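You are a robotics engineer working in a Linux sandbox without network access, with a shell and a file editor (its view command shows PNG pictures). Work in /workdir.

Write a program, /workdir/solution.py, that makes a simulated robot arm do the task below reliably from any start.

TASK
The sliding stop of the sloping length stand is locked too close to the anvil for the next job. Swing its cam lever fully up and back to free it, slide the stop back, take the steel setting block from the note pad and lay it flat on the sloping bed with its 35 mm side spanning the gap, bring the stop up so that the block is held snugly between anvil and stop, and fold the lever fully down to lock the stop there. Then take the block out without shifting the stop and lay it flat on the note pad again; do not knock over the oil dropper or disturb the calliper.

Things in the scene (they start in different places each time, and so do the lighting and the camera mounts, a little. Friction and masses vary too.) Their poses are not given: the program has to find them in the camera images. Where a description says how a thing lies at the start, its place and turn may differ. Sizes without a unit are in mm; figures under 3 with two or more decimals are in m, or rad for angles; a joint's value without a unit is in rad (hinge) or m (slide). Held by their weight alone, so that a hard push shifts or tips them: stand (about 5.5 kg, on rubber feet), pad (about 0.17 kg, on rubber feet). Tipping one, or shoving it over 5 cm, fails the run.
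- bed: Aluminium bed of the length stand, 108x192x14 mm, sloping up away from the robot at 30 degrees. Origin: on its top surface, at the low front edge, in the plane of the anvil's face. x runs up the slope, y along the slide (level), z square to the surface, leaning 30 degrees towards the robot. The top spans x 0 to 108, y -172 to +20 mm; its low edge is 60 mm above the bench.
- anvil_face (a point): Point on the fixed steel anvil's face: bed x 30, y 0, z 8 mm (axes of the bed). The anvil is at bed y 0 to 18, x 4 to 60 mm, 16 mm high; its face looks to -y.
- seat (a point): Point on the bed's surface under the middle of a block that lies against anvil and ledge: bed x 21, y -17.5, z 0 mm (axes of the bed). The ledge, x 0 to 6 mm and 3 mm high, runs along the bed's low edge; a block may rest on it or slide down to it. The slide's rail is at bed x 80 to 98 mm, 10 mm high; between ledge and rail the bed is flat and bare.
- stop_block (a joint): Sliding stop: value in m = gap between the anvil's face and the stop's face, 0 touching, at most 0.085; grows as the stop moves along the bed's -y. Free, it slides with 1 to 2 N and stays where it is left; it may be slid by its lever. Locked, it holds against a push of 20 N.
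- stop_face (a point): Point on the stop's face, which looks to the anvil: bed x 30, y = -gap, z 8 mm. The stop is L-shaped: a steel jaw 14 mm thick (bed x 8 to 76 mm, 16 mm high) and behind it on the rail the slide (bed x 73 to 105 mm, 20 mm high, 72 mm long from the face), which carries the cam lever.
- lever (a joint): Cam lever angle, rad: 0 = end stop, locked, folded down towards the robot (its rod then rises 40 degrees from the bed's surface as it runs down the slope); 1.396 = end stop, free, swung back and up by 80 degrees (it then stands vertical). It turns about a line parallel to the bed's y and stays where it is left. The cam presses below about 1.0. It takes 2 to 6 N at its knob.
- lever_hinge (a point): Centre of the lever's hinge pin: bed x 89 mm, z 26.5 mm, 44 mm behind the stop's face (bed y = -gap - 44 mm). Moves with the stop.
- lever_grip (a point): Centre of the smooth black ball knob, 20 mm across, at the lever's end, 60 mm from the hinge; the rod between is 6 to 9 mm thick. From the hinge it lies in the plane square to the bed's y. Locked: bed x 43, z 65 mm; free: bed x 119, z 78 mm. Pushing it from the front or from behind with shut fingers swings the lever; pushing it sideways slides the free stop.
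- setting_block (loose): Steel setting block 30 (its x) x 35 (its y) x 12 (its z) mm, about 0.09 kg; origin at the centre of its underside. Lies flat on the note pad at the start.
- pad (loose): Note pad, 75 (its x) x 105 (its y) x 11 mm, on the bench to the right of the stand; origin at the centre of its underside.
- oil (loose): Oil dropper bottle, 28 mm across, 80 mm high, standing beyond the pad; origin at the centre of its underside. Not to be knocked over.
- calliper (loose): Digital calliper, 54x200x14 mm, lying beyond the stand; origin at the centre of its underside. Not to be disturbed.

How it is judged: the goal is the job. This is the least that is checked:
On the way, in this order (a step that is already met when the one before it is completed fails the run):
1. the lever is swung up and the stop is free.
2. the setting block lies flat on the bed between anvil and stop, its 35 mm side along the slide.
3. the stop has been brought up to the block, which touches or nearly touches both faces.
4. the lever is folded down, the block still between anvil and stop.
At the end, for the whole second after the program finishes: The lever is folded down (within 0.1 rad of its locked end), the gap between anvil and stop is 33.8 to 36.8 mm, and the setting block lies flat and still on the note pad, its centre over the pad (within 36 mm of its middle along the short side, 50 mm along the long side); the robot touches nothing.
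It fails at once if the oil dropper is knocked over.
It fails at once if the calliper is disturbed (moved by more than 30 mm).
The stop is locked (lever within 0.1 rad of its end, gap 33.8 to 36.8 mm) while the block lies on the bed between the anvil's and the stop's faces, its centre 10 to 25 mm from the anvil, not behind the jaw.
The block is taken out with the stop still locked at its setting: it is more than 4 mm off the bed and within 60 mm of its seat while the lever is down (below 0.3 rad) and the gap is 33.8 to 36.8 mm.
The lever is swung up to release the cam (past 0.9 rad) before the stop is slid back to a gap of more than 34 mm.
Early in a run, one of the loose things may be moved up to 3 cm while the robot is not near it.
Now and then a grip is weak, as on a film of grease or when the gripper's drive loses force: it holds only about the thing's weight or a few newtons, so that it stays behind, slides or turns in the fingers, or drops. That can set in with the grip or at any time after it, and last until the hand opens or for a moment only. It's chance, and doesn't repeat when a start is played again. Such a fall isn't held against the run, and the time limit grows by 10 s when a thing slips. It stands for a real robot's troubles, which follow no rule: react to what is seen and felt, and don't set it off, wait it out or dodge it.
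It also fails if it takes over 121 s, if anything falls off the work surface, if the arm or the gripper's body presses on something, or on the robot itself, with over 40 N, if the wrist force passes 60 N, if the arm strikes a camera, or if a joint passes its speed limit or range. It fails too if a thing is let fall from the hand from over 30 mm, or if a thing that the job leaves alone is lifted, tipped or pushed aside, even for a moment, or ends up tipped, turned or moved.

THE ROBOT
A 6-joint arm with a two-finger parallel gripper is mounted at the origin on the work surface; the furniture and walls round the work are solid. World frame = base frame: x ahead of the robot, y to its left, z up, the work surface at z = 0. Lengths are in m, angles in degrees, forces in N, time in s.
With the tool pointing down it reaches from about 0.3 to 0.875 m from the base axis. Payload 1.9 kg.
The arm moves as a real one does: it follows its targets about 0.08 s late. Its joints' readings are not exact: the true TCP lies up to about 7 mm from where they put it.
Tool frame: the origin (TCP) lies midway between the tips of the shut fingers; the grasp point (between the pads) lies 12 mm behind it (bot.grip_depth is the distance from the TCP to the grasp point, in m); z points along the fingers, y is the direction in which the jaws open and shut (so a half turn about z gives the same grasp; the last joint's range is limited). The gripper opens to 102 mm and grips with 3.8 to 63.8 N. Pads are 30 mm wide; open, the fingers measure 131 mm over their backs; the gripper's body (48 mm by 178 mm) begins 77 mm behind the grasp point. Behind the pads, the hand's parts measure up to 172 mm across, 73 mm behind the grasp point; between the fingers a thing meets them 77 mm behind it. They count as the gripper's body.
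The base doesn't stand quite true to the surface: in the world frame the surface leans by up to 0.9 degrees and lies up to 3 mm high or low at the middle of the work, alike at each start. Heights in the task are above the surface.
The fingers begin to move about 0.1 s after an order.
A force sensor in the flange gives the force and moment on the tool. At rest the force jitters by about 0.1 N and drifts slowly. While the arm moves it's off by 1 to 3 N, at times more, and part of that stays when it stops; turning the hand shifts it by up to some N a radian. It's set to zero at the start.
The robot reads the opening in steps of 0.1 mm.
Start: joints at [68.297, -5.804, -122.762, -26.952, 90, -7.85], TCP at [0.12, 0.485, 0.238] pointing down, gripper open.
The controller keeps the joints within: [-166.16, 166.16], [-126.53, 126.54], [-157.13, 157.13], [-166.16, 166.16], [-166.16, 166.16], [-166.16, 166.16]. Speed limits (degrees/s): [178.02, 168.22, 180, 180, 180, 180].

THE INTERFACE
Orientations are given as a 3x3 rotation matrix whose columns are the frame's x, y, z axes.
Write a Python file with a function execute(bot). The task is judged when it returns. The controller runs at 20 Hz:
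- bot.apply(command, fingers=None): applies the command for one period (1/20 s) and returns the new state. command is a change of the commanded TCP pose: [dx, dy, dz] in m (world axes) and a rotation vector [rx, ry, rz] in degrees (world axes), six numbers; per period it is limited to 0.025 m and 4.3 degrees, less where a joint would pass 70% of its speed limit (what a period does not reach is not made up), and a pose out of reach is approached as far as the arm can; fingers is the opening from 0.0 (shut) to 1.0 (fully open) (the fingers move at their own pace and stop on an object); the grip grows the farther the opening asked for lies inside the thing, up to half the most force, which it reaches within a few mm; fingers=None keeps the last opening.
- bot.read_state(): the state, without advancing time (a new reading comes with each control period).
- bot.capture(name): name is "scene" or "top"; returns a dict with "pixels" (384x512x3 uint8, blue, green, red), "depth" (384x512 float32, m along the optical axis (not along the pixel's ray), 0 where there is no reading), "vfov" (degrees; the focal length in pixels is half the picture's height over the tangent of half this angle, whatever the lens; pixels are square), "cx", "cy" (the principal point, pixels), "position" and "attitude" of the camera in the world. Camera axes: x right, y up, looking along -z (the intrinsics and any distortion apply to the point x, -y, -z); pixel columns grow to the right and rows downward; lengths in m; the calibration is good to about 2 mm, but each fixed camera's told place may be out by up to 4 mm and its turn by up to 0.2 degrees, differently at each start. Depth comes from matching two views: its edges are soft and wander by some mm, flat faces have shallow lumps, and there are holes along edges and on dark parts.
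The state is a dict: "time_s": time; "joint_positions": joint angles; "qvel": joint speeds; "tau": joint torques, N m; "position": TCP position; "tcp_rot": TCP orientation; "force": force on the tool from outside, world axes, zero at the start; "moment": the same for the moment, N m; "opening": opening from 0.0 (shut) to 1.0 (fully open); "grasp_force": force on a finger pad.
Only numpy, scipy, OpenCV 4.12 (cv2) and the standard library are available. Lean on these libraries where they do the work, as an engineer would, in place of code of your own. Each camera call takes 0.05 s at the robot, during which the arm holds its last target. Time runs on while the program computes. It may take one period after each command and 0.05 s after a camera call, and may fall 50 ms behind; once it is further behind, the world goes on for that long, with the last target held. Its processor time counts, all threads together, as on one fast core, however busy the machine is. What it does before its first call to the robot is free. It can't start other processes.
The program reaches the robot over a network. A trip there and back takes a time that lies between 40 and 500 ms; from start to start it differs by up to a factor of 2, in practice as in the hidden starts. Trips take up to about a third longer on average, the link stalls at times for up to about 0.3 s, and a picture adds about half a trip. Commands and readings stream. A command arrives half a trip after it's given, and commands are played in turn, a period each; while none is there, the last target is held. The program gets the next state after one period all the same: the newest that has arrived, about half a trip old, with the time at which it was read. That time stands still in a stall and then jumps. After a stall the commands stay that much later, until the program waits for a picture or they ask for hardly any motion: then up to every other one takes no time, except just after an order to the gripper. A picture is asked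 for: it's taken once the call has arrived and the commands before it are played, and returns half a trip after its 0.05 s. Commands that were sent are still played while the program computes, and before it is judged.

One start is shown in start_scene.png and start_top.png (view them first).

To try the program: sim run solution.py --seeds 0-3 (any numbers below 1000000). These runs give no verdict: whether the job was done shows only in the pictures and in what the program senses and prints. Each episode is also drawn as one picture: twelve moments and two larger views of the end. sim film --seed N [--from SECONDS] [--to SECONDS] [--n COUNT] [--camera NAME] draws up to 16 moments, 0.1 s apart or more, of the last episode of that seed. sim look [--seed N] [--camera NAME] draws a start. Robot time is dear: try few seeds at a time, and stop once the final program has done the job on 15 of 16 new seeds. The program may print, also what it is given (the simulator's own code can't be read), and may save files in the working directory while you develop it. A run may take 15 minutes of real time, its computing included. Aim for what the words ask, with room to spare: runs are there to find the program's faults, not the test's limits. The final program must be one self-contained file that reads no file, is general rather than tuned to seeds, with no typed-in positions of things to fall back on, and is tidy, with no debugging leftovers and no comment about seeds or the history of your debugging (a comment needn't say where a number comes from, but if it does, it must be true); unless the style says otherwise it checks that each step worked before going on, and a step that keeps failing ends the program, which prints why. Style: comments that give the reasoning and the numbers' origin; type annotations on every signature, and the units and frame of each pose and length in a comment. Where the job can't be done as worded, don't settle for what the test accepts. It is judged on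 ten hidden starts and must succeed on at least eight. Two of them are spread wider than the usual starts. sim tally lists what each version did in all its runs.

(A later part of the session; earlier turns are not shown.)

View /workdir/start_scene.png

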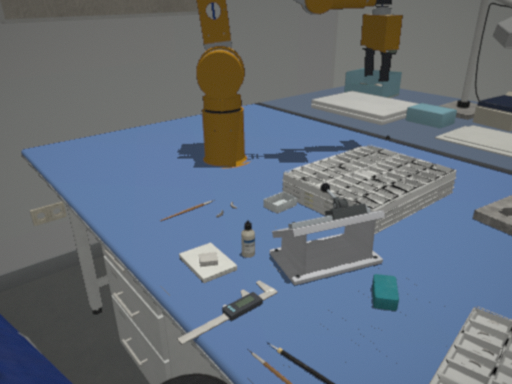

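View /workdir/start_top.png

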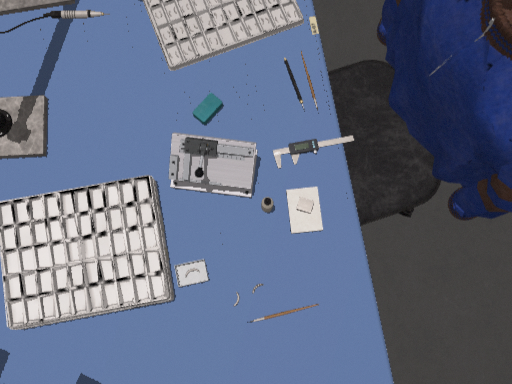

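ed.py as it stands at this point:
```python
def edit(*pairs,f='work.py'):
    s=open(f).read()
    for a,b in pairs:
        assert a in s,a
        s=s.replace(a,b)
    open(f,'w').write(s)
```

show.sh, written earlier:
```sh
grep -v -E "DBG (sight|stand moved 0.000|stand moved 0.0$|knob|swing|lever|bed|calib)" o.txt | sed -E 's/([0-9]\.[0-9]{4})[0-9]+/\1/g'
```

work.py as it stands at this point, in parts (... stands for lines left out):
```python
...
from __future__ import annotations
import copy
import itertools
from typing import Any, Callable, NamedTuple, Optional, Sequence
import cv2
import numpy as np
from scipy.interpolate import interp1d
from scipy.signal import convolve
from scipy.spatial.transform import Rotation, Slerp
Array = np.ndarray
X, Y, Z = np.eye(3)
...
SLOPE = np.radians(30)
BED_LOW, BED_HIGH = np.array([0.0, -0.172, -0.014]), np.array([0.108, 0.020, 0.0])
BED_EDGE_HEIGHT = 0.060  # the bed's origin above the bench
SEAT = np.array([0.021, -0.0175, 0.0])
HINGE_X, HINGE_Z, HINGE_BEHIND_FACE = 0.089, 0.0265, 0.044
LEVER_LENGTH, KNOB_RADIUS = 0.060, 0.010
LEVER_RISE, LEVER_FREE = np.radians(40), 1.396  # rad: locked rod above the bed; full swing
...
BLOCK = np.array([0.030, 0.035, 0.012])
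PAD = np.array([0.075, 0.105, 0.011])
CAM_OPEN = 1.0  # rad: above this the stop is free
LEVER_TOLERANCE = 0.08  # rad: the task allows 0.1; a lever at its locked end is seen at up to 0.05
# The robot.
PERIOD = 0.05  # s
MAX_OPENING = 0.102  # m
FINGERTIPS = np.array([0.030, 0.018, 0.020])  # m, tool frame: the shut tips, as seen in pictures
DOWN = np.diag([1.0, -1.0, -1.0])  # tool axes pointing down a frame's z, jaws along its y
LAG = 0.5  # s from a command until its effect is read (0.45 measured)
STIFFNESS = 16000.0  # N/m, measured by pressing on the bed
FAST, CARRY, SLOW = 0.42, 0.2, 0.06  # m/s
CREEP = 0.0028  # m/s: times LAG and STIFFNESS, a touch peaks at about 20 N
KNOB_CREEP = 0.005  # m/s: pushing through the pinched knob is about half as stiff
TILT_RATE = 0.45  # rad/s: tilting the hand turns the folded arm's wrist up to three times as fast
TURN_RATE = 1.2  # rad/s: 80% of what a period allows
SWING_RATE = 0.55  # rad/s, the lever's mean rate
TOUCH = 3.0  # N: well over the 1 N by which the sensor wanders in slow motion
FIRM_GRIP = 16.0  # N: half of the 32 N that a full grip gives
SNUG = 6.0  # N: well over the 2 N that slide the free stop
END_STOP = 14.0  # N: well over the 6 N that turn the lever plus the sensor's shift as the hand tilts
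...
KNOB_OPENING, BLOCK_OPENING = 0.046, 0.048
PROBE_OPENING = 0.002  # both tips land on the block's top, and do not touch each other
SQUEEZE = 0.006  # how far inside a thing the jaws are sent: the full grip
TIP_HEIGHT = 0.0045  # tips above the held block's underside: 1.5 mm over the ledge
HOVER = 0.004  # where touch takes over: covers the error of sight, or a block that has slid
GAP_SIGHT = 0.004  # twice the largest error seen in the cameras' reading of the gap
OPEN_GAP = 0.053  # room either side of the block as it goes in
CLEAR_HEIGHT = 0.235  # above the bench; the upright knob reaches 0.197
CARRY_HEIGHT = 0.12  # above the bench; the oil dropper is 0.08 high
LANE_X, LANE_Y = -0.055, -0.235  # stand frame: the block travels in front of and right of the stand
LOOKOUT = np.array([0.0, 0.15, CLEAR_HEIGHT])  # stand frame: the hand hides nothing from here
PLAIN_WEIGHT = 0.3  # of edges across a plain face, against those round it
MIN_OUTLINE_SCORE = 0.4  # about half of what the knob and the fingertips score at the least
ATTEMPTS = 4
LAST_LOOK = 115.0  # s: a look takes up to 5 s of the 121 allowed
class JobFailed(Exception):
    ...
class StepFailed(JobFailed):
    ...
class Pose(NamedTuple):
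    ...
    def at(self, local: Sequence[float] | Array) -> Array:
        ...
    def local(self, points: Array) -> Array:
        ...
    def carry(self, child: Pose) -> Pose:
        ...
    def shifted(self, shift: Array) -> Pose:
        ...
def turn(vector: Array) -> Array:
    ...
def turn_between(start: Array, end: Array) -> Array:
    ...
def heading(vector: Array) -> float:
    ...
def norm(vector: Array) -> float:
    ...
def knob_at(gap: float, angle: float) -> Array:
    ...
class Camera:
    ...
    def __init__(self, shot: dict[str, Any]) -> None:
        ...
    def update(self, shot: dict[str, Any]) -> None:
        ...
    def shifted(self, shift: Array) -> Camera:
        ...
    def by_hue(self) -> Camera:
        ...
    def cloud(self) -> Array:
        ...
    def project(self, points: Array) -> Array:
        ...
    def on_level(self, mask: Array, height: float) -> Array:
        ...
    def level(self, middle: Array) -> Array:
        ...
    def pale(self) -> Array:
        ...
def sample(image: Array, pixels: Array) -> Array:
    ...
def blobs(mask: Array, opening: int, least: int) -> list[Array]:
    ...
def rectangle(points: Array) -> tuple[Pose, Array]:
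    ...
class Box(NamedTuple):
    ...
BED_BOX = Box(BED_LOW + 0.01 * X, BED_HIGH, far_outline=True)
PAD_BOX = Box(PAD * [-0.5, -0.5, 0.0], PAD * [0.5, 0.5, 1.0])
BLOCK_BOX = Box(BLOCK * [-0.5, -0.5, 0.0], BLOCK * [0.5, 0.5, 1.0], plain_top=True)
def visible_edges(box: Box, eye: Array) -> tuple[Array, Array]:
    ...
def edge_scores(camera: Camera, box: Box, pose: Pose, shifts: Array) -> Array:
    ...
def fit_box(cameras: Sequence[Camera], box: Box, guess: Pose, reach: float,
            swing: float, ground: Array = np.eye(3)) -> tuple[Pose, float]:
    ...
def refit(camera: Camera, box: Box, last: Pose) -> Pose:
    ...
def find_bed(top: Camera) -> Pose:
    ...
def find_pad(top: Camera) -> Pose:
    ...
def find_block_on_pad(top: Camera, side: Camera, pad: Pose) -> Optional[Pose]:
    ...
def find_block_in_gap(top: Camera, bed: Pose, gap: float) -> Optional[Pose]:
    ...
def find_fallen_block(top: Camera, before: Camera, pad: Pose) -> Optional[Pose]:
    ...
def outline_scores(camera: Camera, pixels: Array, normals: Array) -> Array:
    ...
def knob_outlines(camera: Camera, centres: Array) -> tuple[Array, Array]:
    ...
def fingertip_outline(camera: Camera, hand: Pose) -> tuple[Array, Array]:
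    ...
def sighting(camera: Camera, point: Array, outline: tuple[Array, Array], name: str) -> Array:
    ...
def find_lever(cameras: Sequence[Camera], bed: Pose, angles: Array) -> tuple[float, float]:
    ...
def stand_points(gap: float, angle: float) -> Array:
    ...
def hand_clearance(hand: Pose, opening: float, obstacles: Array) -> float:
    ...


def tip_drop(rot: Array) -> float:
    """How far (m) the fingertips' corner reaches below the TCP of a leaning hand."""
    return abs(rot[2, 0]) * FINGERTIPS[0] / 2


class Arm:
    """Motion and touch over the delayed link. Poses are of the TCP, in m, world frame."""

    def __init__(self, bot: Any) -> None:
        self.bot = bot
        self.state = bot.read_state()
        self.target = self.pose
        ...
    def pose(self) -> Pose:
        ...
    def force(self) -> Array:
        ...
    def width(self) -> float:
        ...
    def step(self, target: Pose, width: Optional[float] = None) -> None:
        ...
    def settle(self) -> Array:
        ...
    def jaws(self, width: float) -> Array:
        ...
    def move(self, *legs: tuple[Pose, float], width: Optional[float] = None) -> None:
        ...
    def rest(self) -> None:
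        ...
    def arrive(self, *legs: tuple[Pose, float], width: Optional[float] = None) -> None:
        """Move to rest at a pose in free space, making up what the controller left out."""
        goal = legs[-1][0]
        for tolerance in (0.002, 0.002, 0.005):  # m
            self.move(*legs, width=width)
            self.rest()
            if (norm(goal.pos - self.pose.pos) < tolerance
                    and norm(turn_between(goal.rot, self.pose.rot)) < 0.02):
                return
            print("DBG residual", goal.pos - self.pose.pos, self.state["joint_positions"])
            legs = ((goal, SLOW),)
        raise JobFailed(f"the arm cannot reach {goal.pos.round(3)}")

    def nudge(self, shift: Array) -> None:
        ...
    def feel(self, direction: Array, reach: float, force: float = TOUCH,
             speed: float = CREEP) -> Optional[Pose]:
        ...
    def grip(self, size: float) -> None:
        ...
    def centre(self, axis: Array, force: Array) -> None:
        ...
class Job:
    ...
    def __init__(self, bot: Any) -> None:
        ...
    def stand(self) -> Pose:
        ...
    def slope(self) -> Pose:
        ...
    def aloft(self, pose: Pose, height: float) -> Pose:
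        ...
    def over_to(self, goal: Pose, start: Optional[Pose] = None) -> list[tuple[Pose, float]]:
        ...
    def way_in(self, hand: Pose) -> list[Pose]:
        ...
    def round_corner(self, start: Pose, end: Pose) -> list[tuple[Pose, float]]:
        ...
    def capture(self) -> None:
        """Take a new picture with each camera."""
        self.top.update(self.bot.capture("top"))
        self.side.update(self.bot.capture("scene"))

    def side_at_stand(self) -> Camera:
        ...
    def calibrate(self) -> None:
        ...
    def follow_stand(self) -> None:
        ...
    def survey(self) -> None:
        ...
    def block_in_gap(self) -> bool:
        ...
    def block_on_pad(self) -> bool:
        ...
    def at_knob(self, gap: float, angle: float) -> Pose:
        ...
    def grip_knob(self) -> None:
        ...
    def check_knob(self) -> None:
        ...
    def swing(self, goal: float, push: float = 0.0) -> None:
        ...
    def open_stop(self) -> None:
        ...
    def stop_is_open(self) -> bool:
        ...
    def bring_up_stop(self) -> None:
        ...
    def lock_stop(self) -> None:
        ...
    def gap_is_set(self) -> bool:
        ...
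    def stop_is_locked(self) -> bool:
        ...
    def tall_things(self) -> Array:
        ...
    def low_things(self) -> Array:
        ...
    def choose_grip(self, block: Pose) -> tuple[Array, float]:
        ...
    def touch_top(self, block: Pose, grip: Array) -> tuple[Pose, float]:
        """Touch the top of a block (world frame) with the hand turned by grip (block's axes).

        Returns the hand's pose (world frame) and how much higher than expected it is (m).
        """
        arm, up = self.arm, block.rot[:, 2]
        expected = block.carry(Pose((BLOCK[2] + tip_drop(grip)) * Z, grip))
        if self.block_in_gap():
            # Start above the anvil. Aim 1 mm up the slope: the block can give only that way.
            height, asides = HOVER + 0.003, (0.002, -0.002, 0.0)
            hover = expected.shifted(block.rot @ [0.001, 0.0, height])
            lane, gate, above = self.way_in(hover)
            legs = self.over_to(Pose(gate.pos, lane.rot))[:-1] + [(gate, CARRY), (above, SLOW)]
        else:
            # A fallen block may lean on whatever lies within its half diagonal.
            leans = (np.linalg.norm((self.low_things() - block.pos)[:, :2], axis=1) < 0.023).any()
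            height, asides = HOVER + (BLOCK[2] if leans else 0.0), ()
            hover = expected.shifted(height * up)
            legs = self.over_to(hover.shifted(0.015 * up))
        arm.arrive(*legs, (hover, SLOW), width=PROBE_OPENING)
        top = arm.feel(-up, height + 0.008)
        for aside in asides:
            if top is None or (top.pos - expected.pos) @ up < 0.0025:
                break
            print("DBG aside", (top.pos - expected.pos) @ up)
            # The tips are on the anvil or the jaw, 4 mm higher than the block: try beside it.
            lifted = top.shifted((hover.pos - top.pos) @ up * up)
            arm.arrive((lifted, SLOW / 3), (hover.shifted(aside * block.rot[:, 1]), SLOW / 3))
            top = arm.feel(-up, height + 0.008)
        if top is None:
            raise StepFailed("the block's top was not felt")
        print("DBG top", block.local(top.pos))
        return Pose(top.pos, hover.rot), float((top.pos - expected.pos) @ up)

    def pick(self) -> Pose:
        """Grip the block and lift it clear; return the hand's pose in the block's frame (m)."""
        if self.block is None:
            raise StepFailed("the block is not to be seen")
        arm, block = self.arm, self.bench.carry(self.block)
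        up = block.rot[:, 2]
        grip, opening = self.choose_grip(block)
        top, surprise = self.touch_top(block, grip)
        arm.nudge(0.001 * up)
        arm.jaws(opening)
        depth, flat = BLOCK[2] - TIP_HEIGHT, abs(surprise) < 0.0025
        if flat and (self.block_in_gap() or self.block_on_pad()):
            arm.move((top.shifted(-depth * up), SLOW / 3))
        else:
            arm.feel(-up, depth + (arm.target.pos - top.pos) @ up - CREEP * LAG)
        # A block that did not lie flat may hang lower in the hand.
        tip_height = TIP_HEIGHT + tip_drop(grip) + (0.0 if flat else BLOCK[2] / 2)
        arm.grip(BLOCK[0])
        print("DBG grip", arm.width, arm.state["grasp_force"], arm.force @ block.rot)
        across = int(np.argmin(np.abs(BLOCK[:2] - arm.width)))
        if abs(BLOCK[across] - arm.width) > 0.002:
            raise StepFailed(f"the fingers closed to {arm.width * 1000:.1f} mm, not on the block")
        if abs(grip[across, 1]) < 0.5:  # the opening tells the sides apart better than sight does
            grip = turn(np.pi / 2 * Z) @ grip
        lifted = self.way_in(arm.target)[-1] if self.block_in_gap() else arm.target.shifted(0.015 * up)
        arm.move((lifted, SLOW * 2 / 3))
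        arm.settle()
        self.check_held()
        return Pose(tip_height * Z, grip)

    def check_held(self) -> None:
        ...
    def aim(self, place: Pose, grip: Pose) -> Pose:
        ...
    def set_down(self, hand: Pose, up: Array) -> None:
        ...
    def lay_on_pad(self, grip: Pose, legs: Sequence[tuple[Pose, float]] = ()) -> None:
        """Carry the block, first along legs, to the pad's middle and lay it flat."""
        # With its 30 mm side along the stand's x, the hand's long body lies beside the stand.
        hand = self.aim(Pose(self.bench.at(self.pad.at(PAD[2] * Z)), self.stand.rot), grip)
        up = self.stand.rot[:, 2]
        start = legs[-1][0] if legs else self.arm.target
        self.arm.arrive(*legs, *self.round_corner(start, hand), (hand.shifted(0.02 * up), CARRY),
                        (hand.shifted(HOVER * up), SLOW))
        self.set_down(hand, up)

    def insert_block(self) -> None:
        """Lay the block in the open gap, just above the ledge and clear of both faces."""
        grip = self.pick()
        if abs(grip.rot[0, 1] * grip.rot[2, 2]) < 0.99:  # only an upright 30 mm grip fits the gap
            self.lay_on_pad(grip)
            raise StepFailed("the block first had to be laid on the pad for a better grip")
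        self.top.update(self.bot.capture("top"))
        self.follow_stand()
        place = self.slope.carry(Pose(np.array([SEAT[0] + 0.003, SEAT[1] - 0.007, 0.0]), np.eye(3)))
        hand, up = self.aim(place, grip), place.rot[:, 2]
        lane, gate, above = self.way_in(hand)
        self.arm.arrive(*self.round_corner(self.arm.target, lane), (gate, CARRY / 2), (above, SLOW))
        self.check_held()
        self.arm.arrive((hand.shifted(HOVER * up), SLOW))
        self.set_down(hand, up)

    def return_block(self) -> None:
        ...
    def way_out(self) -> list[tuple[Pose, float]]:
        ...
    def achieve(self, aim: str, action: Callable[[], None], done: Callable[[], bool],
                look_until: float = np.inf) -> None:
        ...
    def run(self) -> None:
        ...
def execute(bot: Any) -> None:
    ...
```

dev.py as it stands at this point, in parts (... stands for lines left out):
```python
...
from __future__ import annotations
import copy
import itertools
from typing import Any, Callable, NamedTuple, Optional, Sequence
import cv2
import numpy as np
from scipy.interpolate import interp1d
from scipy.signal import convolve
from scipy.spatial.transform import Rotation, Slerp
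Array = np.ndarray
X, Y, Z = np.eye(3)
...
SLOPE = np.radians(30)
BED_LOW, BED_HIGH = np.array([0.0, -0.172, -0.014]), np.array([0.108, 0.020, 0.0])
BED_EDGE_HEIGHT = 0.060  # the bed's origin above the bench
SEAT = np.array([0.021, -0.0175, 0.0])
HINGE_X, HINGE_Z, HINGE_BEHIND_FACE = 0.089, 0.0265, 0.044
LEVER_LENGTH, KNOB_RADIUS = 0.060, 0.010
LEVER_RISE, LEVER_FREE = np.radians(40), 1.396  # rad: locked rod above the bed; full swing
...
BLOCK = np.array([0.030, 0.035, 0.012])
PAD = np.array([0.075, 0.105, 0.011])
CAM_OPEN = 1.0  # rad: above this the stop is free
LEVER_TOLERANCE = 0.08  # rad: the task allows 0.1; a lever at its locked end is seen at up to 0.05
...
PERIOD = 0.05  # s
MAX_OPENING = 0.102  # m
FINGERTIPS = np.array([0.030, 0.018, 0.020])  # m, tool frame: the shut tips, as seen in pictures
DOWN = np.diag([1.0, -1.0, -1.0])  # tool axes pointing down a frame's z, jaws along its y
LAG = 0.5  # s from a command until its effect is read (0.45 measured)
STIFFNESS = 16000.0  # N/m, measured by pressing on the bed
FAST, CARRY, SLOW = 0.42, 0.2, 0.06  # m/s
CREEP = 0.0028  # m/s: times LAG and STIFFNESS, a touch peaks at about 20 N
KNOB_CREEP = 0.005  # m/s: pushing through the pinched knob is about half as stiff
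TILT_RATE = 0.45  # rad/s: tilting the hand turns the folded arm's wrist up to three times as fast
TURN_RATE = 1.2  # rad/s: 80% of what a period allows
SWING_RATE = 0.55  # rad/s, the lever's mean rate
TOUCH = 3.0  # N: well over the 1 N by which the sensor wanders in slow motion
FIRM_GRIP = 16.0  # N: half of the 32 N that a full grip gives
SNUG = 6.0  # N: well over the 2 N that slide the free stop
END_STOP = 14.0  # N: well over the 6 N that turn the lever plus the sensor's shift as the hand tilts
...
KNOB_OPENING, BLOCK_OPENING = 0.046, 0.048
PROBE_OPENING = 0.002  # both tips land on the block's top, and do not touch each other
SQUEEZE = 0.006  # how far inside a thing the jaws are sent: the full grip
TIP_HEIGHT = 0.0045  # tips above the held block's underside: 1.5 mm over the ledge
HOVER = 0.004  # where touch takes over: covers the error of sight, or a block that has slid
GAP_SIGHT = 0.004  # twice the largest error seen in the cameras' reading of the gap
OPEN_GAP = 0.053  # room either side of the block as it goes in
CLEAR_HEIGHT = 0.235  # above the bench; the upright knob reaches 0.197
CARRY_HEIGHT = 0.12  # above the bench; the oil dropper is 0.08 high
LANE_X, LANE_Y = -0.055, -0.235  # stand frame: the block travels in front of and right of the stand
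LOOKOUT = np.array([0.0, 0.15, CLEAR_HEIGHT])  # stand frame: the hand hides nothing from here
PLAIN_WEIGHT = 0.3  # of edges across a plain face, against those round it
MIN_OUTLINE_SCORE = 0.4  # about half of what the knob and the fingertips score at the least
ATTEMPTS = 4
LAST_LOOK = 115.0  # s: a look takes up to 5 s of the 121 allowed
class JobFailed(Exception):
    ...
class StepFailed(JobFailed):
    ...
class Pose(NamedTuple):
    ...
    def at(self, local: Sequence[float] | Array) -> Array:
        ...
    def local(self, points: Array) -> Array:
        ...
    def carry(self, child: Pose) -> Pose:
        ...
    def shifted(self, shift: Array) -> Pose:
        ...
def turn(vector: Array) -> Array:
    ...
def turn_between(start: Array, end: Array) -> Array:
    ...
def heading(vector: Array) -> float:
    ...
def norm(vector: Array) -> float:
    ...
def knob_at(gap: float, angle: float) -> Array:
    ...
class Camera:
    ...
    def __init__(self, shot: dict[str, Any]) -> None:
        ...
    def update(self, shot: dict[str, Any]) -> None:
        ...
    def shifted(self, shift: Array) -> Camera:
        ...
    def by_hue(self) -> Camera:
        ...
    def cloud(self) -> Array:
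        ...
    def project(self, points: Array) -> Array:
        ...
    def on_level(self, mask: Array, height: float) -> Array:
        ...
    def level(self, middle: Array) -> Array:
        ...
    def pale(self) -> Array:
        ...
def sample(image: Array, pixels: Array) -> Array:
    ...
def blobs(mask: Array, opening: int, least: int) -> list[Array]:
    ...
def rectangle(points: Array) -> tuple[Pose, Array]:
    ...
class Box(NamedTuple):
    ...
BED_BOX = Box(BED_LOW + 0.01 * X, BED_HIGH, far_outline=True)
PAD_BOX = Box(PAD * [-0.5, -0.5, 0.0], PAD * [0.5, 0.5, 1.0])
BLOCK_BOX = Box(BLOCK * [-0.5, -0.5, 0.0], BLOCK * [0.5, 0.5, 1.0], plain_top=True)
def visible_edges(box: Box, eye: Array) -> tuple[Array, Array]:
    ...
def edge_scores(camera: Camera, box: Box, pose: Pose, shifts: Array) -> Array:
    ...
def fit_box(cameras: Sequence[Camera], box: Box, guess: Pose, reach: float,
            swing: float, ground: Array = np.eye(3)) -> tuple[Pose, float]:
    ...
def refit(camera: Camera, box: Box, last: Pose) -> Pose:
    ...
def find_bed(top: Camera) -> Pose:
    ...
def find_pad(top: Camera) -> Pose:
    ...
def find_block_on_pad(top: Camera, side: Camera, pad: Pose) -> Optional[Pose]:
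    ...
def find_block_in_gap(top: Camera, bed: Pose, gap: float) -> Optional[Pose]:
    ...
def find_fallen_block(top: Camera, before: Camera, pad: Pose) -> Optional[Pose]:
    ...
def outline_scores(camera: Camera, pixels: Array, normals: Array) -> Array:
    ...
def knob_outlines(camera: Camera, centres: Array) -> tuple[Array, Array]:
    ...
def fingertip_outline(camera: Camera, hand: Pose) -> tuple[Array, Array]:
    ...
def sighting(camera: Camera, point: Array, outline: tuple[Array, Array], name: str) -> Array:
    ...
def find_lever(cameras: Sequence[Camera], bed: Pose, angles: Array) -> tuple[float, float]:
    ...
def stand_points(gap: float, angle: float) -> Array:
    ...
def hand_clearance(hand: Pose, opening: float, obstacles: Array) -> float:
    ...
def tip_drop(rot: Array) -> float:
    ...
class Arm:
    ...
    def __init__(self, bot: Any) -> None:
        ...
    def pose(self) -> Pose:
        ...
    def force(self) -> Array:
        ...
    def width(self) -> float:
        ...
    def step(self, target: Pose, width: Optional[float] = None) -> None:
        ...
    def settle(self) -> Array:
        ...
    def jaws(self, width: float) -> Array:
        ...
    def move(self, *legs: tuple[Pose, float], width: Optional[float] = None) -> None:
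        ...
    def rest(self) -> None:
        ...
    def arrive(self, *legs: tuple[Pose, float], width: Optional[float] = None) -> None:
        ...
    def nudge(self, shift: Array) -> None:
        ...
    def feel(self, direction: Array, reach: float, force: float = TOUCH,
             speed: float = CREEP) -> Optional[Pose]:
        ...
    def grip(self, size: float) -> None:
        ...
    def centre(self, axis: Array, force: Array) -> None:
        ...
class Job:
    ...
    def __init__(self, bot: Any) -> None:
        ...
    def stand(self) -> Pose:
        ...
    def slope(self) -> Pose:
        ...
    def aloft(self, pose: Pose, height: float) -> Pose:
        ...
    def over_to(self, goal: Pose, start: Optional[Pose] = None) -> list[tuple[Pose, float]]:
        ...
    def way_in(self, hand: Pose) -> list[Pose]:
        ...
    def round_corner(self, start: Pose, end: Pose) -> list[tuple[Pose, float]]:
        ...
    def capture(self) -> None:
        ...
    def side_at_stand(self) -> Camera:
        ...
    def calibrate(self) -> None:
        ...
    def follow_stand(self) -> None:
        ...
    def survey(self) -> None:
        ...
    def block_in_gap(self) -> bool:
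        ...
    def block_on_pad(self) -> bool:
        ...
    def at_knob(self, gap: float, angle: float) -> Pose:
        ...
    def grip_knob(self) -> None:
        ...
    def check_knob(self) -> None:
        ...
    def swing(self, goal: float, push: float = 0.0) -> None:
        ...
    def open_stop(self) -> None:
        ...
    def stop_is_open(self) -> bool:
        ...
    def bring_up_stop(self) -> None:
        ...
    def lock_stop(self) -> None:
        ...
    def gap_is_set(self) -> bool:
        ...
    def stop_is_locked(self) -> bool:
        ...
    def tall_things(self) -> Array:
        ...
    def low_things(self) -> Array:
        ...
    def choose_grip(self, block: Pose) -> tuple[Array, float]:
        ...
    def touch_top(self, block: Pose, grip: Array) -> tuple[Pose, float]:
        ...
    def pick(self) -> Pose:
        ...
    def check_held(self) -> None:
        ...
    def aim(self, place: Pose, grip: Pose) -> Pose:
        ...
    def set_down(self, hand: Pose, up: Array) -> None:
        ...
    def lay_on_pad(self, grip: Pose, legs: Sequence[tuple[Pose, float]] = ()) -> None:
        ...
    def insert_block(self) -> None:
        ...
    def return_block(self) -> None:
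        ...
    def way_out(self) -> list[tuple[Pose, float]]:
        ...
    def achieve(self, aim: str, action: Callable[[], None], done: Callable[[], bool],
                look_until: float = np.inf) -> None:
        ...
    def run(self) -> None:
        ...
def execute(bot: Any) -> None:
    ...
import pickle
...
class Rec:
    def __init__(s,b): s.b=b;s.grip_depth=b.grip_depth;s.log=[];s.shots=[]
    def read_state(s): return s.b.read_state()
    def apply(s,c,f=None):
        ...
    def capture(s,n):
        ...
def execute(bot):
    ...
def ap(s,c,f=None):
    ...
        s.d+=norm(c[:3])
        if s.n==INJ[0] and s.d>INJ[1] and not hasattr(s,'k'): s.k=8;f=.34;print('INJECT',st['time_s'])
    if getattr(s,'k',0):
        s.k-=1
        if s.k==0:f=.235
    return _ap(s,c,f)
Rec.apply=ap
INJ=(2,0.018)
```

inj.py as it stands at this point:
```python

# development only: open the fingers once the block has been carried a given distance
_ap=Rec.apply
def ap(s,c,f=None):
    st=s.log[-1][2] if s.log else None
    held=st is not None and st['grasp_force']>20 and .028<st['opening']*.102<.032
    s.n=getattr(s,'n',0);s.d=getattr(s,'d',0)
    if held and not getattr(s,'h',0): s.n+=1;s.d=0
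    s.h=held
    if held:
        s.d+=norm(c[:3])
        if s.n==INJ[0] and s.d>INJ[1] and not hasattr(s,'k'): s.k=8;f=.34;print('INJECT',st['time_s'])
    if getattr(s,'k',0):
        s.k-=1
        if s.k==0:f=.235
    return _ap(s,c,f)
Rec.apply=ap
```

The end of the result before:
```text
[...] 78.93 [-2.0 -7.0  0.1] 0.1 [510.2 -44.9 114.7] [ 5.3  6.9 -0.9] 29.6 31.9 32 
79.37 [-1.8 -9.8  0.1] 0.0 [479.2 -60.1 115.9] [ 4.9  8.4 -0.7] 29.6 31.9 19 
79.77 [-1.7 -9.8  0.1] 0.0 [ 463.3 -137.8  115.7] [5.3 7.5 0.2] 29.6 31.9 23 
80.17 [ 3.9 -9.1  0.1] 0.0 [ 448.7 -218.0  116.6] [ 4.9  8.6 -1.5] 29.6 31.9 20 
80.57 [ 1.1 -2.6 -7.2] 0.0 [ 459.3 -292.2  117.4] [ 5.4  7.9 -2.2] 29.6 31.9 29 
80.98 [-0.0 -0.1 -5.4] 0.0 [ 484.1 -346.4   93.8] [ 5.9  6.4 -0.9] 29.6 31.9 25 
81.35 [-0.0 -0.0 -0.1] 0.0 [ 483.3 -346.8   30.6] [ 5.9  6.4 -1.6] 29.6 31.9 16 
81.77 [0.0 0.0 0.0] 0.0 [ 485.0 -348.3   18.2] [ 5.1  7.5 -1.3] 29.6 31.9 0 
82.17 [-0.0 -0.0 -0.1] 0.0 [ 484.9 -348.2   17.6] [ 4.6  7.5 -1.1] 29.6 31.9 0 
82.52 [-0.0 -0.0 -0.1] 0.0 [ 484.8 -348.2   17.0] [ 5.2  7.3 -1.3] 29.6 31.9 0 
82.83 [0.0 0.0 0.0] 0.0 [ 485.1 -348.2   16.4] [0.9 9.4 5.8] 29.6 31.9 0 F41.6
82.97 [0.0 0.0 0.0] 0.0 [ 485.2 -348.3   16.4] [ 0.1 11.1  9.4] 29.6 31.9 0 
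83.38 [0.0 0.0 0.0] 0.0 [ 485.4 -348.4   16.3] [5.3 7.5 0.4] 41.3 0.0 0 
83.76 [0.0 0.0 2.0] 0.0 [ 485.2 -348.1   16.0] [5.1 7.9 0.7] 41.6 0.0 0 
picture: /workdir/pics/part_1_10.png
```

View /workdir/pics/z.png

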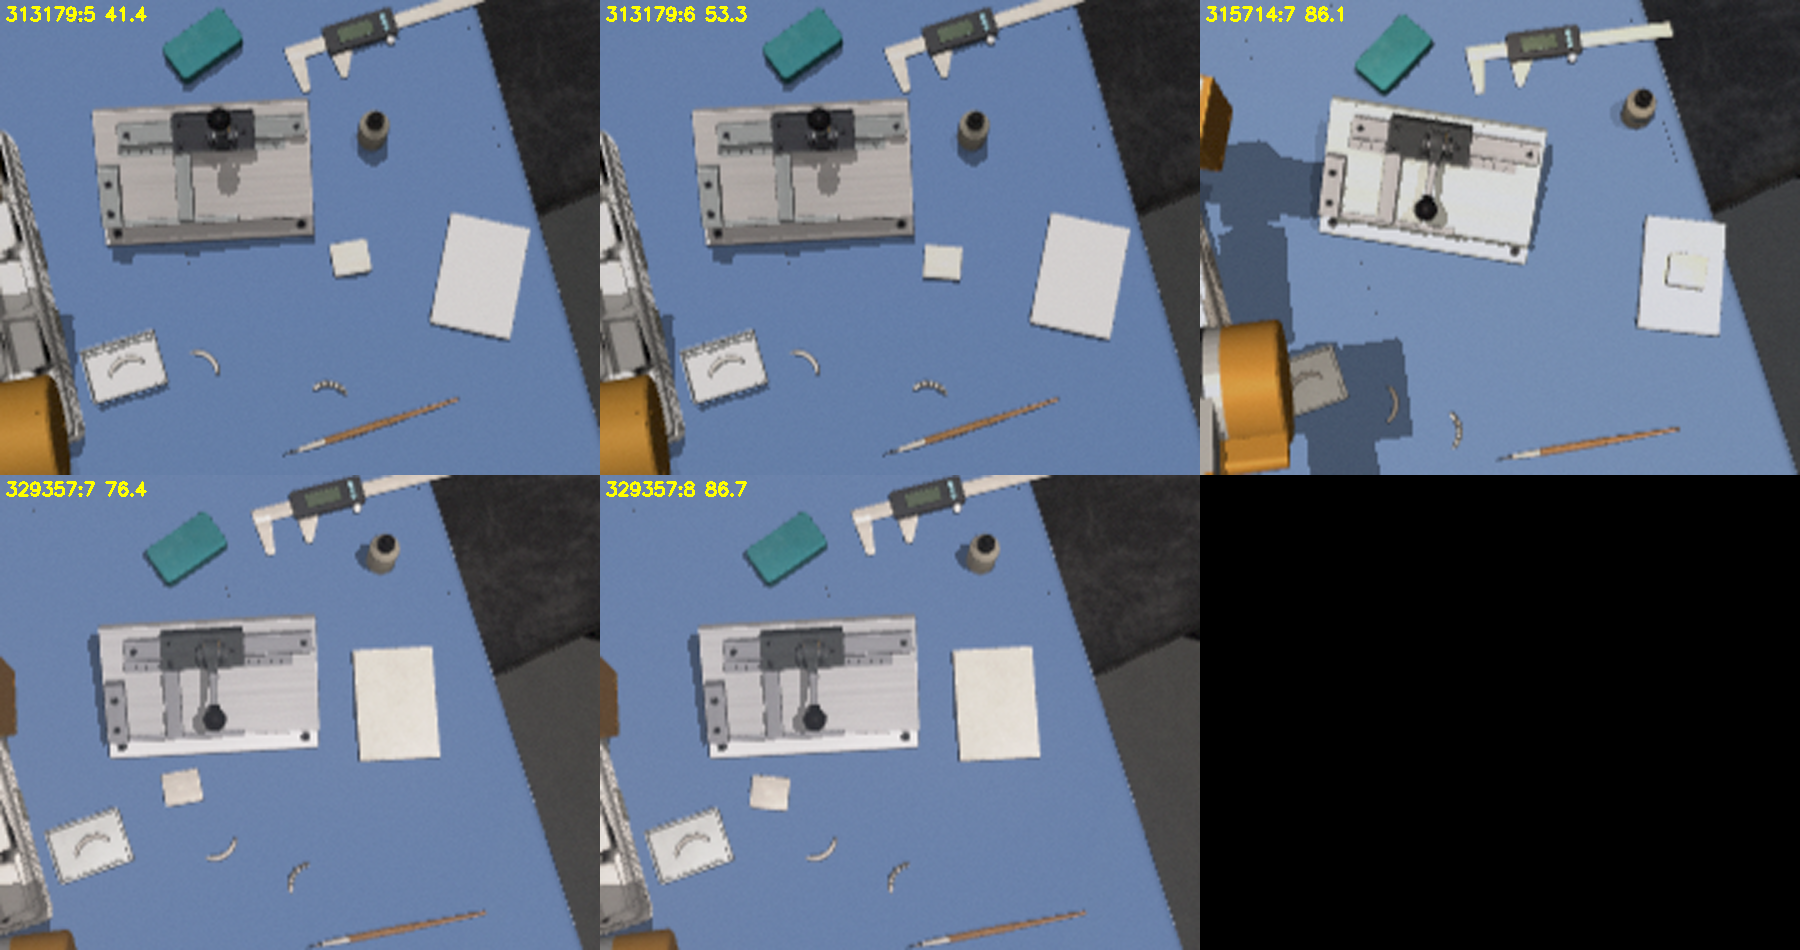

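```bash
cd /workdir; cat > ov.py <<'E'
import pickle,numpy as np,sys
for f in sys.argv[1:]:
    L,S=pickle.load(open(f,'rb'));C=np.array([l[0][:3] for l in L]);P=np.array([l[2]['position'] for l in L]);T=[l[2]['time_s'] for l in L];G=np.array([l[2]['grasp_force'] for l in L]);n=np.linalg.norm(C,axis=1);o=[];d=[]
    for i in range(30,len(L)):
        if abs(n[i]-.00014)<1e-7 and n[i-8:i].max()<1e-9 and C[i,2]<0: o.append('%.0fs:%.1f'%(T[i],((P[i-25:i]-P[i])@C[i]/n[i]).max()*1e3))
        if L[i][1] and L[i][1]>.38 and .01<L[i][2]['opening']<.03: d.append(max([G[k] for k in range(i,min(i+20,len(L))) if .06<L[k][2]['opening']<.4]+[0]))
    print(f,*o,'drag',np.round(d,1))
E
python3 ov.py data/r*.pkl; python3 - <<'E'
from ed import edit
edit(
('''        goal = legs[-1][0]
''','''        # Braking carries the arm some mm past its target, so the last 6 mm are taken very slowly.
        goal, speed = legs[-1]
        back = (legs[-2][0] if len(legs) > 1 else self.target).pos - goal.pos
        legs = (*legs[:-1], (goal.shifted(back * 0.006 / max(norm(back), 0.006)), speed),
                (goal, GENTLE))
'''),
("legs = ((goal, SLOW),)","legs = ((goal, GENTLE),)"),
("SLOW / 3","GENTLE"),("SLOW * 2 / 3","SLOW"),
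("FAST, CARRY, SLOW = 0.42, 0.2, 0.06","FAST, CARRY, SLOW, GENTLE = 0.42, 0.2, 0.06, 0.018"),
("hover.shifted(0.015 * up))","hover.shifted(0.025 * up))"),
("(hand.shifted(0.02 * up), CARRY)","(hand.shifted(0.03 * up), CARRY)"),
('''        arm.nudge(0.001 * up)
        arm.jaws(opening)
''','''        # The tips must be off the block before they open, or they drag it along. Friction in the
        # joints swallows the first millimetre of the lift.
        arm.move((arm.target.shifted(0.003 * up), GENTLE))
        arm.jaws(opening)
'''),
("        if flat and (self.block_in_gap() or self.block_on_pad()):","        free = arm.state[\"grasp_force\"] == 0 and (self.block_in_gap() or self.block_on_pad())\n        if flat and free:"),
('''        else:
            arm.feel(-up, depth + (arm.target.pos - top.pos) @ up - CREEP * LAG)''','''        else:  # feel() runs on for CREEP * LAG past its reach
            arm.feel(-up, depth + (arm.target.pos - top.pos) @ up - CREEP * LAG)'''),
)
E
rm data/r*.pkl; sed -i "s/held=st is not None and st\['grasp_force'\]>20/held=st is not None and st['grasp_force']>2/" inj.py
(cat work.py devtail.py inj.py; echo "INJ=(2,0.04)") > dev.py; sim run dev.py --seeds 8 > o.txt
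(cat work.py devtail.py inj.py; echo "INJ=(1,0.2)") > dev.py; sim run dev.py --seeds 9 >> o.txt
(cat work.py devtail.py inj.py; echo "INJ=(2,0.018)") > dev.py; sim run dev.py --seeds 10 >> o.txt; sh show.sh | grep -v -E "rise|end stop"; python3 ov.py data/r*.pkl
```

```text
data/r313179.pkl 28s:-0.1 46s:-0.1 49s:0.3 58s:0.0 61s:0.7 73s:1.6 100s:0.9 112s:0.0 drag [0.  0.5 0.  0. ]
data/r315714.pkl 28s:-0.2 39s:1.6 70s:0.7 82s:-0.2 drag [0.8 0. ]
data/r316874.pkl 27s:-0.0 39s:1.7 51s:0.0 65s:1.0 76s:-0.1 drag [0. 0.]
data/r325535.pkl 26s:-0.0 37s:1.6 48s:-0.0 66s:0.7 78s:-0.0 drag [0. 0.]
data/r325820.pkl 26s:-0.1 37s:1.6 49s:-0.0 71s:5.0 86s:4.8 100s:0.5 112s:-0.1 drag [0. 0.]
data/r329357.pkl 27s:-0.1 38s:1.7 66s:1.0 81s:-0.0 83s:0.4 drag [0.  0.  0.8]
data/r338873.pkl 30s:-0.0 42s:1.5 56s:-0.0 71s:0.6 73s:0.9 83s:0.6 93s:0.0 drag [0.6 0.1 0. ]
data/r341101.pkl 27s:-0.0 38s:1.6 49s:0.0 67s:0.7 78s:-0.1 drag [0. 0.]
data/r341267.pkl 29s:-0.1 41s:1.7 53s:-0.0 71s:1.0 82s:-0.1 drag [0. 0.]
data/r342862.pkl 26s:-0.1 38s:1.3 51s:0.0 66s:0.9 78s:-0.0 drag [0. 0.]
data/r342895.pkl 26s:-0.0 38s:1.7 52s:0.0 67s:1.1 78s:-0.1 drag [0.3 0. ]
data/r346811.pkl 28s:-0.0 40s:-0.1 49s:-0.0 58s:-0.2 69s:1.3 80s:0.0 94s:1.2 104s:-0.1 drag [0. 0. 0. 0.]
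seed 8: stopped at 97.89 s: the force at the wrist passed 60 N (97.89 s, 0.98 s of it while the program computed)
  peaks (forces smoothed over 0.04 s; joint_speed as a share of its limit): {'wrist_N': 60.84, 'joint_speed': 0.44}
  printed:
    DBG stand moved 0.0156
    8.8 s: done: tie the cameras to the arm
    22.8 s: done: free the stop and slide it back
    DBG clearance 0.0449 1.0
    DBG top [0.     0.     0.0115]
    DBG grip 0.0297 31.8994 [-0.4142  0.1307 -0.6592]
    DBG land 1.5273e-05
    DBG ingap 0.0141
    46.2 s: done: lay the block in the gap
    DBG snug -0.0003
    DBG drift 0.0006
    DBG ingap 0.015
    62.7 s: done: lock the stop against the block
    DBG top [0.001  0.     0.0124]
    DBG grip 0.0297 31.8956 [-0.483  -0.1487 -0.221 ]
    INJECT 75.5333
    DBG trouble the block slipped from the fingers
    DBG ingap 0.0121
    82.5 s: not yet: lay the block on the pad: the block slipped from the fingers
    DBG aside 0.0034
    DBG aside 0.0026
    DBG top [ 0.0008 -0.002   0.0143]
    data/r315714.pkl q3min -138.0 q6 -15.0 88.0
seed 8 drawn, picture: /workdir/pics/film_32_8.png
1 run
seed 9: stopped at 121.01 s: out of time (121.01 s, 1.36 s of it while the program computed)
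  peaks (forces smoothed over 0.04 s; joint_speed as a share of its limit): {'wrist_N': 23.42, 'joint_speed': 0.6}
  printed:
    DBG stand moved 0.0186
    8.7 s: done: tie the cameras to the arm
    23.0 s: done: free the stop and slide it back
    DBG clearance 0.0609 1.0
    DBG top [-0.    -0.     0.012]
    DBG grip 0.0297 31.8992 [ 0.2811 -0.2534  0.2816]
    INJECT 35.8583
    DBG trouble the block slipped from the fingers
    DBG ingap 0.0027
    DBG fallen [-0.0218 -0.1929  0.    ]
    42.3 s: not yet: lay the block in the gap: the block slipped from the fingers
    DBG clearance -0.0059 1.4874e-05
    DBG clearance 0.0101 0.0037
    DBG top [ 0.0002 -0.0003  0.0118]
    DBG grip 0.0347 31.8930 [-0.4633 -0.1848 -1.9886]
    DBG land -0.0005
    DBG trouble the block first had to be laid on the pad for a better grip
    65.2 s: not yet: lay the block in the gap: the block first had to be laid on the pad for a better grip
    DBG clearance 0.0695 1.0
    DBG top [-0.0001 -0.0002  0.0119]
    DBG grip 0.0297 31.8971 [-0.0616  0.4852  0.0216]
    DBG land 0.0003
    DBG ingap 0.0168
    89.1 s: done: lay the block in the gap
    DBG snug -0.0011
    DBG drift 0.0003
    DBG ingap 0.0166
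    109.2 s: done: lock the stop against the block
    DBG top [0.0009 0.0001 0.0113]
    DBG grip 0.0297 31.9002 [-2.1706  0.7441 -0.1868]
    data/r313179.pkl q3min -141.0 q6 -132.0 78.0
seed 9 drawn, picture: /workdir/pics/film_33_9.png
1 run
seed 10: ran (107.87 s, 1.29 s of it while the program computed)
  peaks (forces smoothed over 0.04 s; joint_speed as a share of its limit): {'wrist_N': 23.62, 'joint_speed': 0.56}
  printed:
    DBG stand moved 0.0198
    8.6 s: done: tie the cameras to the arm
    22.1 s: done: free the stop and slide it back
    DBG clearance 0.0285 1.0
    DBG top [ 0.     -0.      0.0132]
    DBG grip 0.0297 31.8718 [ 0.1978 -0.3265  0.1146]
    DBG land 0.0012
    DBG ingap 0.0084
    44.0 s: done: lay the block in the gap
    DBG snug -0.0004
    DBG drift 0.0004
    DBG ingap 0.0084
    62.7 s: done: lock the stop against the block
    DBG top [0.0009 0.0001 0.0137]
    DBG grip 0.0297 31.9040 [-2.1831  1.0155  0.5947]
    INJECT 73.1583
    DBG trouble the block slipped from the fingers
    DBG ingap 0.0214
    77.8 s: not yet: lay the block on the pad: the block slipped from the fingers
    DBG top [0.0008 0.0001 0.0082]
    DBG grip 0.0297 31.8963 [ 0.8032  0.2474 -0.1969]
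    DBG land -0.0038
    105.3 s: done: lay the block on the pad
    data/r329357.pkl q3min -147.0 q6 -126.0 74.0
seed 10 drawn, picture: /workdir/pics/film_34_10.png
1 run
data/r313179.pkl 28s:0.0 47s:-0.0 51s:3.1 60s:0.0 71s:0.0 83s:0.0 115s:-0.0 drag [0. 0. 0. 0.]
data/r315714.pkl 28s:0.1 40s:-0.0 68s:-0.0 88s:-0.1 90s:4.4 94s:4.7 drag [0. 0. 0.]
data/r329357.pkl 27s:0.0 39s:0.0 68s:-0.0 83s:1.5 88s:3.9 99s:-0.0 drag [0. 0. 0.]
```

```bash
cd /workdir; python3 - <<'E'
from ed import edit
s=open('work.py').read()
def between(a,b): i=s.index(a);return s[i:s.index(b,i)]
edit(
(between("        # The tips must be off","        # A block that did not"),'''        if not self.straddle(top, up, opening):
            roomy = self.block_in_gap() or hand_clearance(top, WIDE_OPENING, self.tall_things()) > 0
            if not (roomy and self.straddle(top, up, WIDE_OPENING)):
                raise StepFailed("the fingers do not get past the block's top")
        flat = abs(surprise) < 0.002
        bottom = top.shifted((TIP_HEIGHT - BLOCK[2]) * up)
        if flat and (self.block_in_gap() or self.block_on_pad()):
            arm.move((bottom, GENTLE))
        else:  # feel() runs on for CREEP * LAG past its reach
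            arm.feel(-up, (arm.target.pos - bottom.pos) @ up - CREEP * LAG)
'''.replace("< 0.002\n","< 0.0025\n")),
('''    def pick(self)''','''    def straddle(self, top: Pose, up: Array, opening: float) -> bool:
        """Open (m) over the touched top (world frame), and tell whether the tips get past it."""
        arm = self.arm
        # The tips must be off the block before they open, or they drag it along. Friction in the
        # joints swallows the first millimetre of the lift.
        arm.move((top.shifted(0.003 * up), GENTLE))
        arm.jaws(opening)
        arm.move((top.shifted(-0.0015 * up), GENTLE))  # if blocked, STIFFNESS makes this 24 N
        force = arm.settle() @ up
        print("DBG straddle", force, arm.state["grasp_force"], (arm.pose.pos - top.pos) @ up)
        return force < TOUCH and arm.state["grasp_force"] < 0.2

    def pick(self)'''),
('''        hand = self.aim(Pose(self.bench.at(self.pad.at(PAD[2] * Z)), self.stand.rot), grip)
''','''        place = Pose(self.pad.at(PAD[2] * Z), self.bench.rot.T @ self.stand.rot)  # bench frame
        hand = self.aim(self.bench.carry(place), grip)
'''),
('''        self.set_down(hand, up)

    def insert_block''','''        self.set_down(hand, up)
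        self.block = place

    def insert_block'''),
(between("        if abs(grip.rot[0, 1]","        self.top.update(self.bot.capture(\"top\"))\n        self.follow"),'''        if not fits_gap(grip):
            self.lay_on_pad(grip)
            self.arm.nudge(BLOCK[2] * Z)
            grip = self.pick()
        if not fits_gap(grip):
            self.lay_on_pad(grip)
            raise StepFailed("the block could not be gripped across its 30 mm side")
'''),
('''class Arm:''','''def fits_gap(grip: Pose) -> bool:
    """Whether a hand pose in the block's frame is upright and across the 30 mm side."""
    return abs(grip.rot[0, 1] * grip.rot[2, 2]) > 0.99


class Arm:'''),
)
E
rm data/r*.pkl
(cat work.py devtail.py inj.py; echo "INJ=(2,0.04)") > dev.py; sim run dev.py --seeds 8 > o.txt
(cat work.py devtail.py inj.py; echo "INJ=(2,0.13)") > dev.py; sim run dev.py --seeds 11 >> o.txt
cat work.py devtail.py > dev.py; for s in 20 23 25; do sim run dev.py --seeds $s >> o.txt; done; sh show.sh | grep -v -E "rise|end stop"
```

```text
seed 8: ran (116.2 s, 1.32 s of it while the program computed)
  peaks (forces smoothed over 0.04 s; joint_speed as a share of its limit): {'wrist_N': 30.69, 'joint_speed': 0.44}
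  printed:
    DBG stand moved 0.0153
    8.9 s: done: tie the cameras to the arm
    22.9 s: done: free the stop and slide it back
    DBG clearance 0.0437 1.0
    DBG top [0.0001 0.0001 0.0119]
    DBG straddle -0.6298 0.0 -0.0024
    DBG grip 0.0297 31.9001 [-0.1362  0.0711 -0.7055]
    DBG land 0.0002
    DBG ingap 0.0115
    46.8 s: done: lay the block in the gap
    DBG snug -0.0006
    DBG drift 0.0005
    DBG ingap 0.0139
    66.4 s: done: lock the stop against the block
    DBG top [ 0.001  -0.      0.0126]
    DBG straddle 0.4639 0.0 -0.0021
    DBG grip 0.0297 31.8913 [-1.4427 -0.4987 -0.7481]
    INJECT 79.925
    DBG trouble the block slipped from the fingers
    DBG ingap 0.0183
    86.8 s: not yet: lay the block on the pad: the block slipped from the fingers
    DBG aside 0.0047
    DBG aside 0.0035
    DBG top [ 0.0006 -0.0019  0.0132]
    DBG straddle -0.5624 0.0 -0.0020
    DBG grip 0.0297 31.6825 [-2.014  -0.793   0.3728]
    DBG land 0.0033
    113.5 s: done: lay the block on the pad
    data/r315714.pkl q3min -138.0 q6 -15.0 88.0
seed 8 drawn, picture: /workdir/pics/film_35_8.png
1 run
seed 11: ran (116.87 s, 1.4 s of it while the program computed)
  peaks (forces smoothed over 0.04 s; joint_speed as a share of its limit): {'wrist_N': 23.32, 'joint_speed': 0.48}
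  printed:
    DBG stand moved 0.026
    7.8 s: done: tie the cameras to the arm
    24.4 s: done: free the stop and slide it back
    DBG clearance 0.0575 1.0
    DBG top [0.0001 0.     0.0117]
    DBG straddle -0.6861 0.0 -0.0023
    DBG grip 0.0297 31.8951 [ 0.0974  0.1719 -0.6792]
    DBG land 7.7552e-05
    DBG ingap 0.0102
    48.3 s: done: lay the block in the gap
    DBG snug -0.0013
    DBG drift 0.0005
    DBG ingap 0.0114
    66.1 s: done: lock the stop against the block
    DBG top [ 0.0009 -0.      0.0124]
    DBG straddle -0.3015 0.0 -0.0017
    DBG grip 0.0297 31.8956 [-3.0896 -1.0711 -0.0924]
    INJECT 80.1583
    DBG trouble the block slipped from the fingers
    DBG ingap 0.0002
    DBG fallen [-0.023  -0.0725 -0.    ]
    86.5 s: not yet: lay the block on the pad: the block slipped from the fingers
    DBG clearance -0.0239 -0.0075
    DBG clearance -0.0100 -0.0016
    DBG clearance -0.0206 -0.0056
    DBG clearance -0.0149 -0.0032
    DBG clearance -0.0140 -0.0057
    DBG clearance 0.0123 0.0021
    DBG top [-0.0001 -0.0001  0.0205]
    DBG straddle -0.5373 0.0 -0.0018
    DBG grip 0.0345 31.8979 [-0.216   0.2368  0.2385]
    DBG residual [-0.0139  0.0032  0.0014] [ -39.8935   44.9652 -122.6641  -95.8104   96.8788  -22.3695]
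    DBG land -0.0036
    114.5 s: done: lay the block on the pad
    data/r318660.pkl q3min -157.0 q6 -23.0 105.0
seed 11 drawn, picture: /workdir/pics/film_36_11.png
1 run
seed 20: ran (105.75 s, 1.18 s of it while the program computed)
  peaks (forces smoothed over 0.04 s; joint_speed as a share of its limit): {'wrist_N': 20.42, 'joint_speed': 0.55}
  printed:
    DBG stand moved 0.0234
    8.0 s: done: tie the cameras to the arm
    23.4 s: done: free the stop and slide it back
    DBG clearance 0.0038 1.0
    DBG clearance 0.0350 1.0
    DBG top [-0.0001  0.0001  0.0117]
    DBG straddle 0.1995 0.0 -0.0021
    DBG grip 0.0347 31.8543 [-0.4899  0.0418 -0.6473]
    DBG land -0.0007
    DBG clearance 0.0280 1.0
    DBG top [-0.0001 -0.0001  0.0118]
    DBG straddle -0.8797 0.0 -0.0018
    DBG grip 0.0297 31.8966 [ 0.7034  0.2404 -1.5544]
    DBG land 0.0006
    DBG ingap 0.0149
    63.1 s: done: lay the block in the gap
    DBG snug -0.0006
    DBG drift 0.0002
    DBG ingap 0.0107
    81.5 s: done: lock the stop against the block
    DBG top [0.001  0.     0.0133]
    DBG straddle -0.4202 0.0 -0.0018
    DBG grip 0.0297 31.8993 [-2.6369  3.3317 -2.3405]
    DBG land -0.0007
    103.4 s: done: lay the block on the pad
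    data/r346811.pkl q3min -154.0 q6 -142.0 61.0
seed 20 drawn, picture: /workdir/pics/film_37_20.png
1 run
seed 23: ran (87.53 s, 1.21 s of it while the program computed)
  peaks (forces smoothed over 0.04 s; joint_speed as a share of its limit): {'wrist_N': 18.8, 'joint_speed': 0.46}
  printed:
    DBG stand moved 0.021
    8.0 s: done: tie the cameras to the arm
    20.9 s: done: free the stop and slide it back
    DBG clearance 0.0414 1.0
    DBG top [0.    0.    0.013]
    DBG straddle -0.2053 0.0 -0.0022
    DBG grip 0.0309 30.8613 [-0.0174  1.2923 -1.2353]
    DBG land 0.0003
    DBG ingap 0.014
    44.1 s: done: lay the block in the gap
    DBG snug -0.0019
    DBG drift 0.0006
    DBG ingap 0.0135
    62.9 s: done: lock the stop against the block
    DBG top [ 0.001  -0.      0.0129]
    DBG straddle 0.0009 0.0 -0.0019
    DBG grip 0.0297 31.8935 [-0.4053 -0.7518 -0.2378]
    DBG land 0.0005
    85.1 s: done: lay the block on the pad
    data/r324053.pkl q3min -140.0 q6 -85.0 97.0
seed 23 drawn, picture: /workdir/pics/film_38_23.png
1 run
seed 25: ran (91.27 s, 1.19 s of it while the program computed)
  peaks (forces smoothed over 0.04 s; joint_speed as a share of its limit): {'wrist_N': 24.96, 'joint_speed': 0.6}
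  printed:
    DBG stand moved 0.0163
    8.6 s: done: tie the cameras to the arm
    22.5 s: done: free the stop and slide it back
    DBG clearance 0.0664 1.0
    DBG top [ 0.0001 -0.      0.0128]
    DBG straddle -0.7638 0.0 -0.0026
    DBG grip 0.0297 31.7886 [ 0.0107 -0.0659 -0.1811]
    DBG land 0.0007
    DBG ingap 0.0141
    45.8 s: done: lay the block in the gap
    DBG snug -0.0009
    DBG drift 0.0001
    DBG ingap 0.0107
    65.7 s: done: lock the stop against the block
    DBG top [0.001  0.0001 0.0134]
    DBG straddle -0.0405 0.0 -0.0021
    DBG grip 0.0297 31.8910 [-0.7607 -0.5551 -0.2103]
    DBG land 0.0004
    88.5 s: done: lay the block on the pad
    data/r322841.pkl q3min -148.0 q6 -117.0 75.0
seed 25 drawn, picture: /workdir/pics/film_39_25.png
1 run
```

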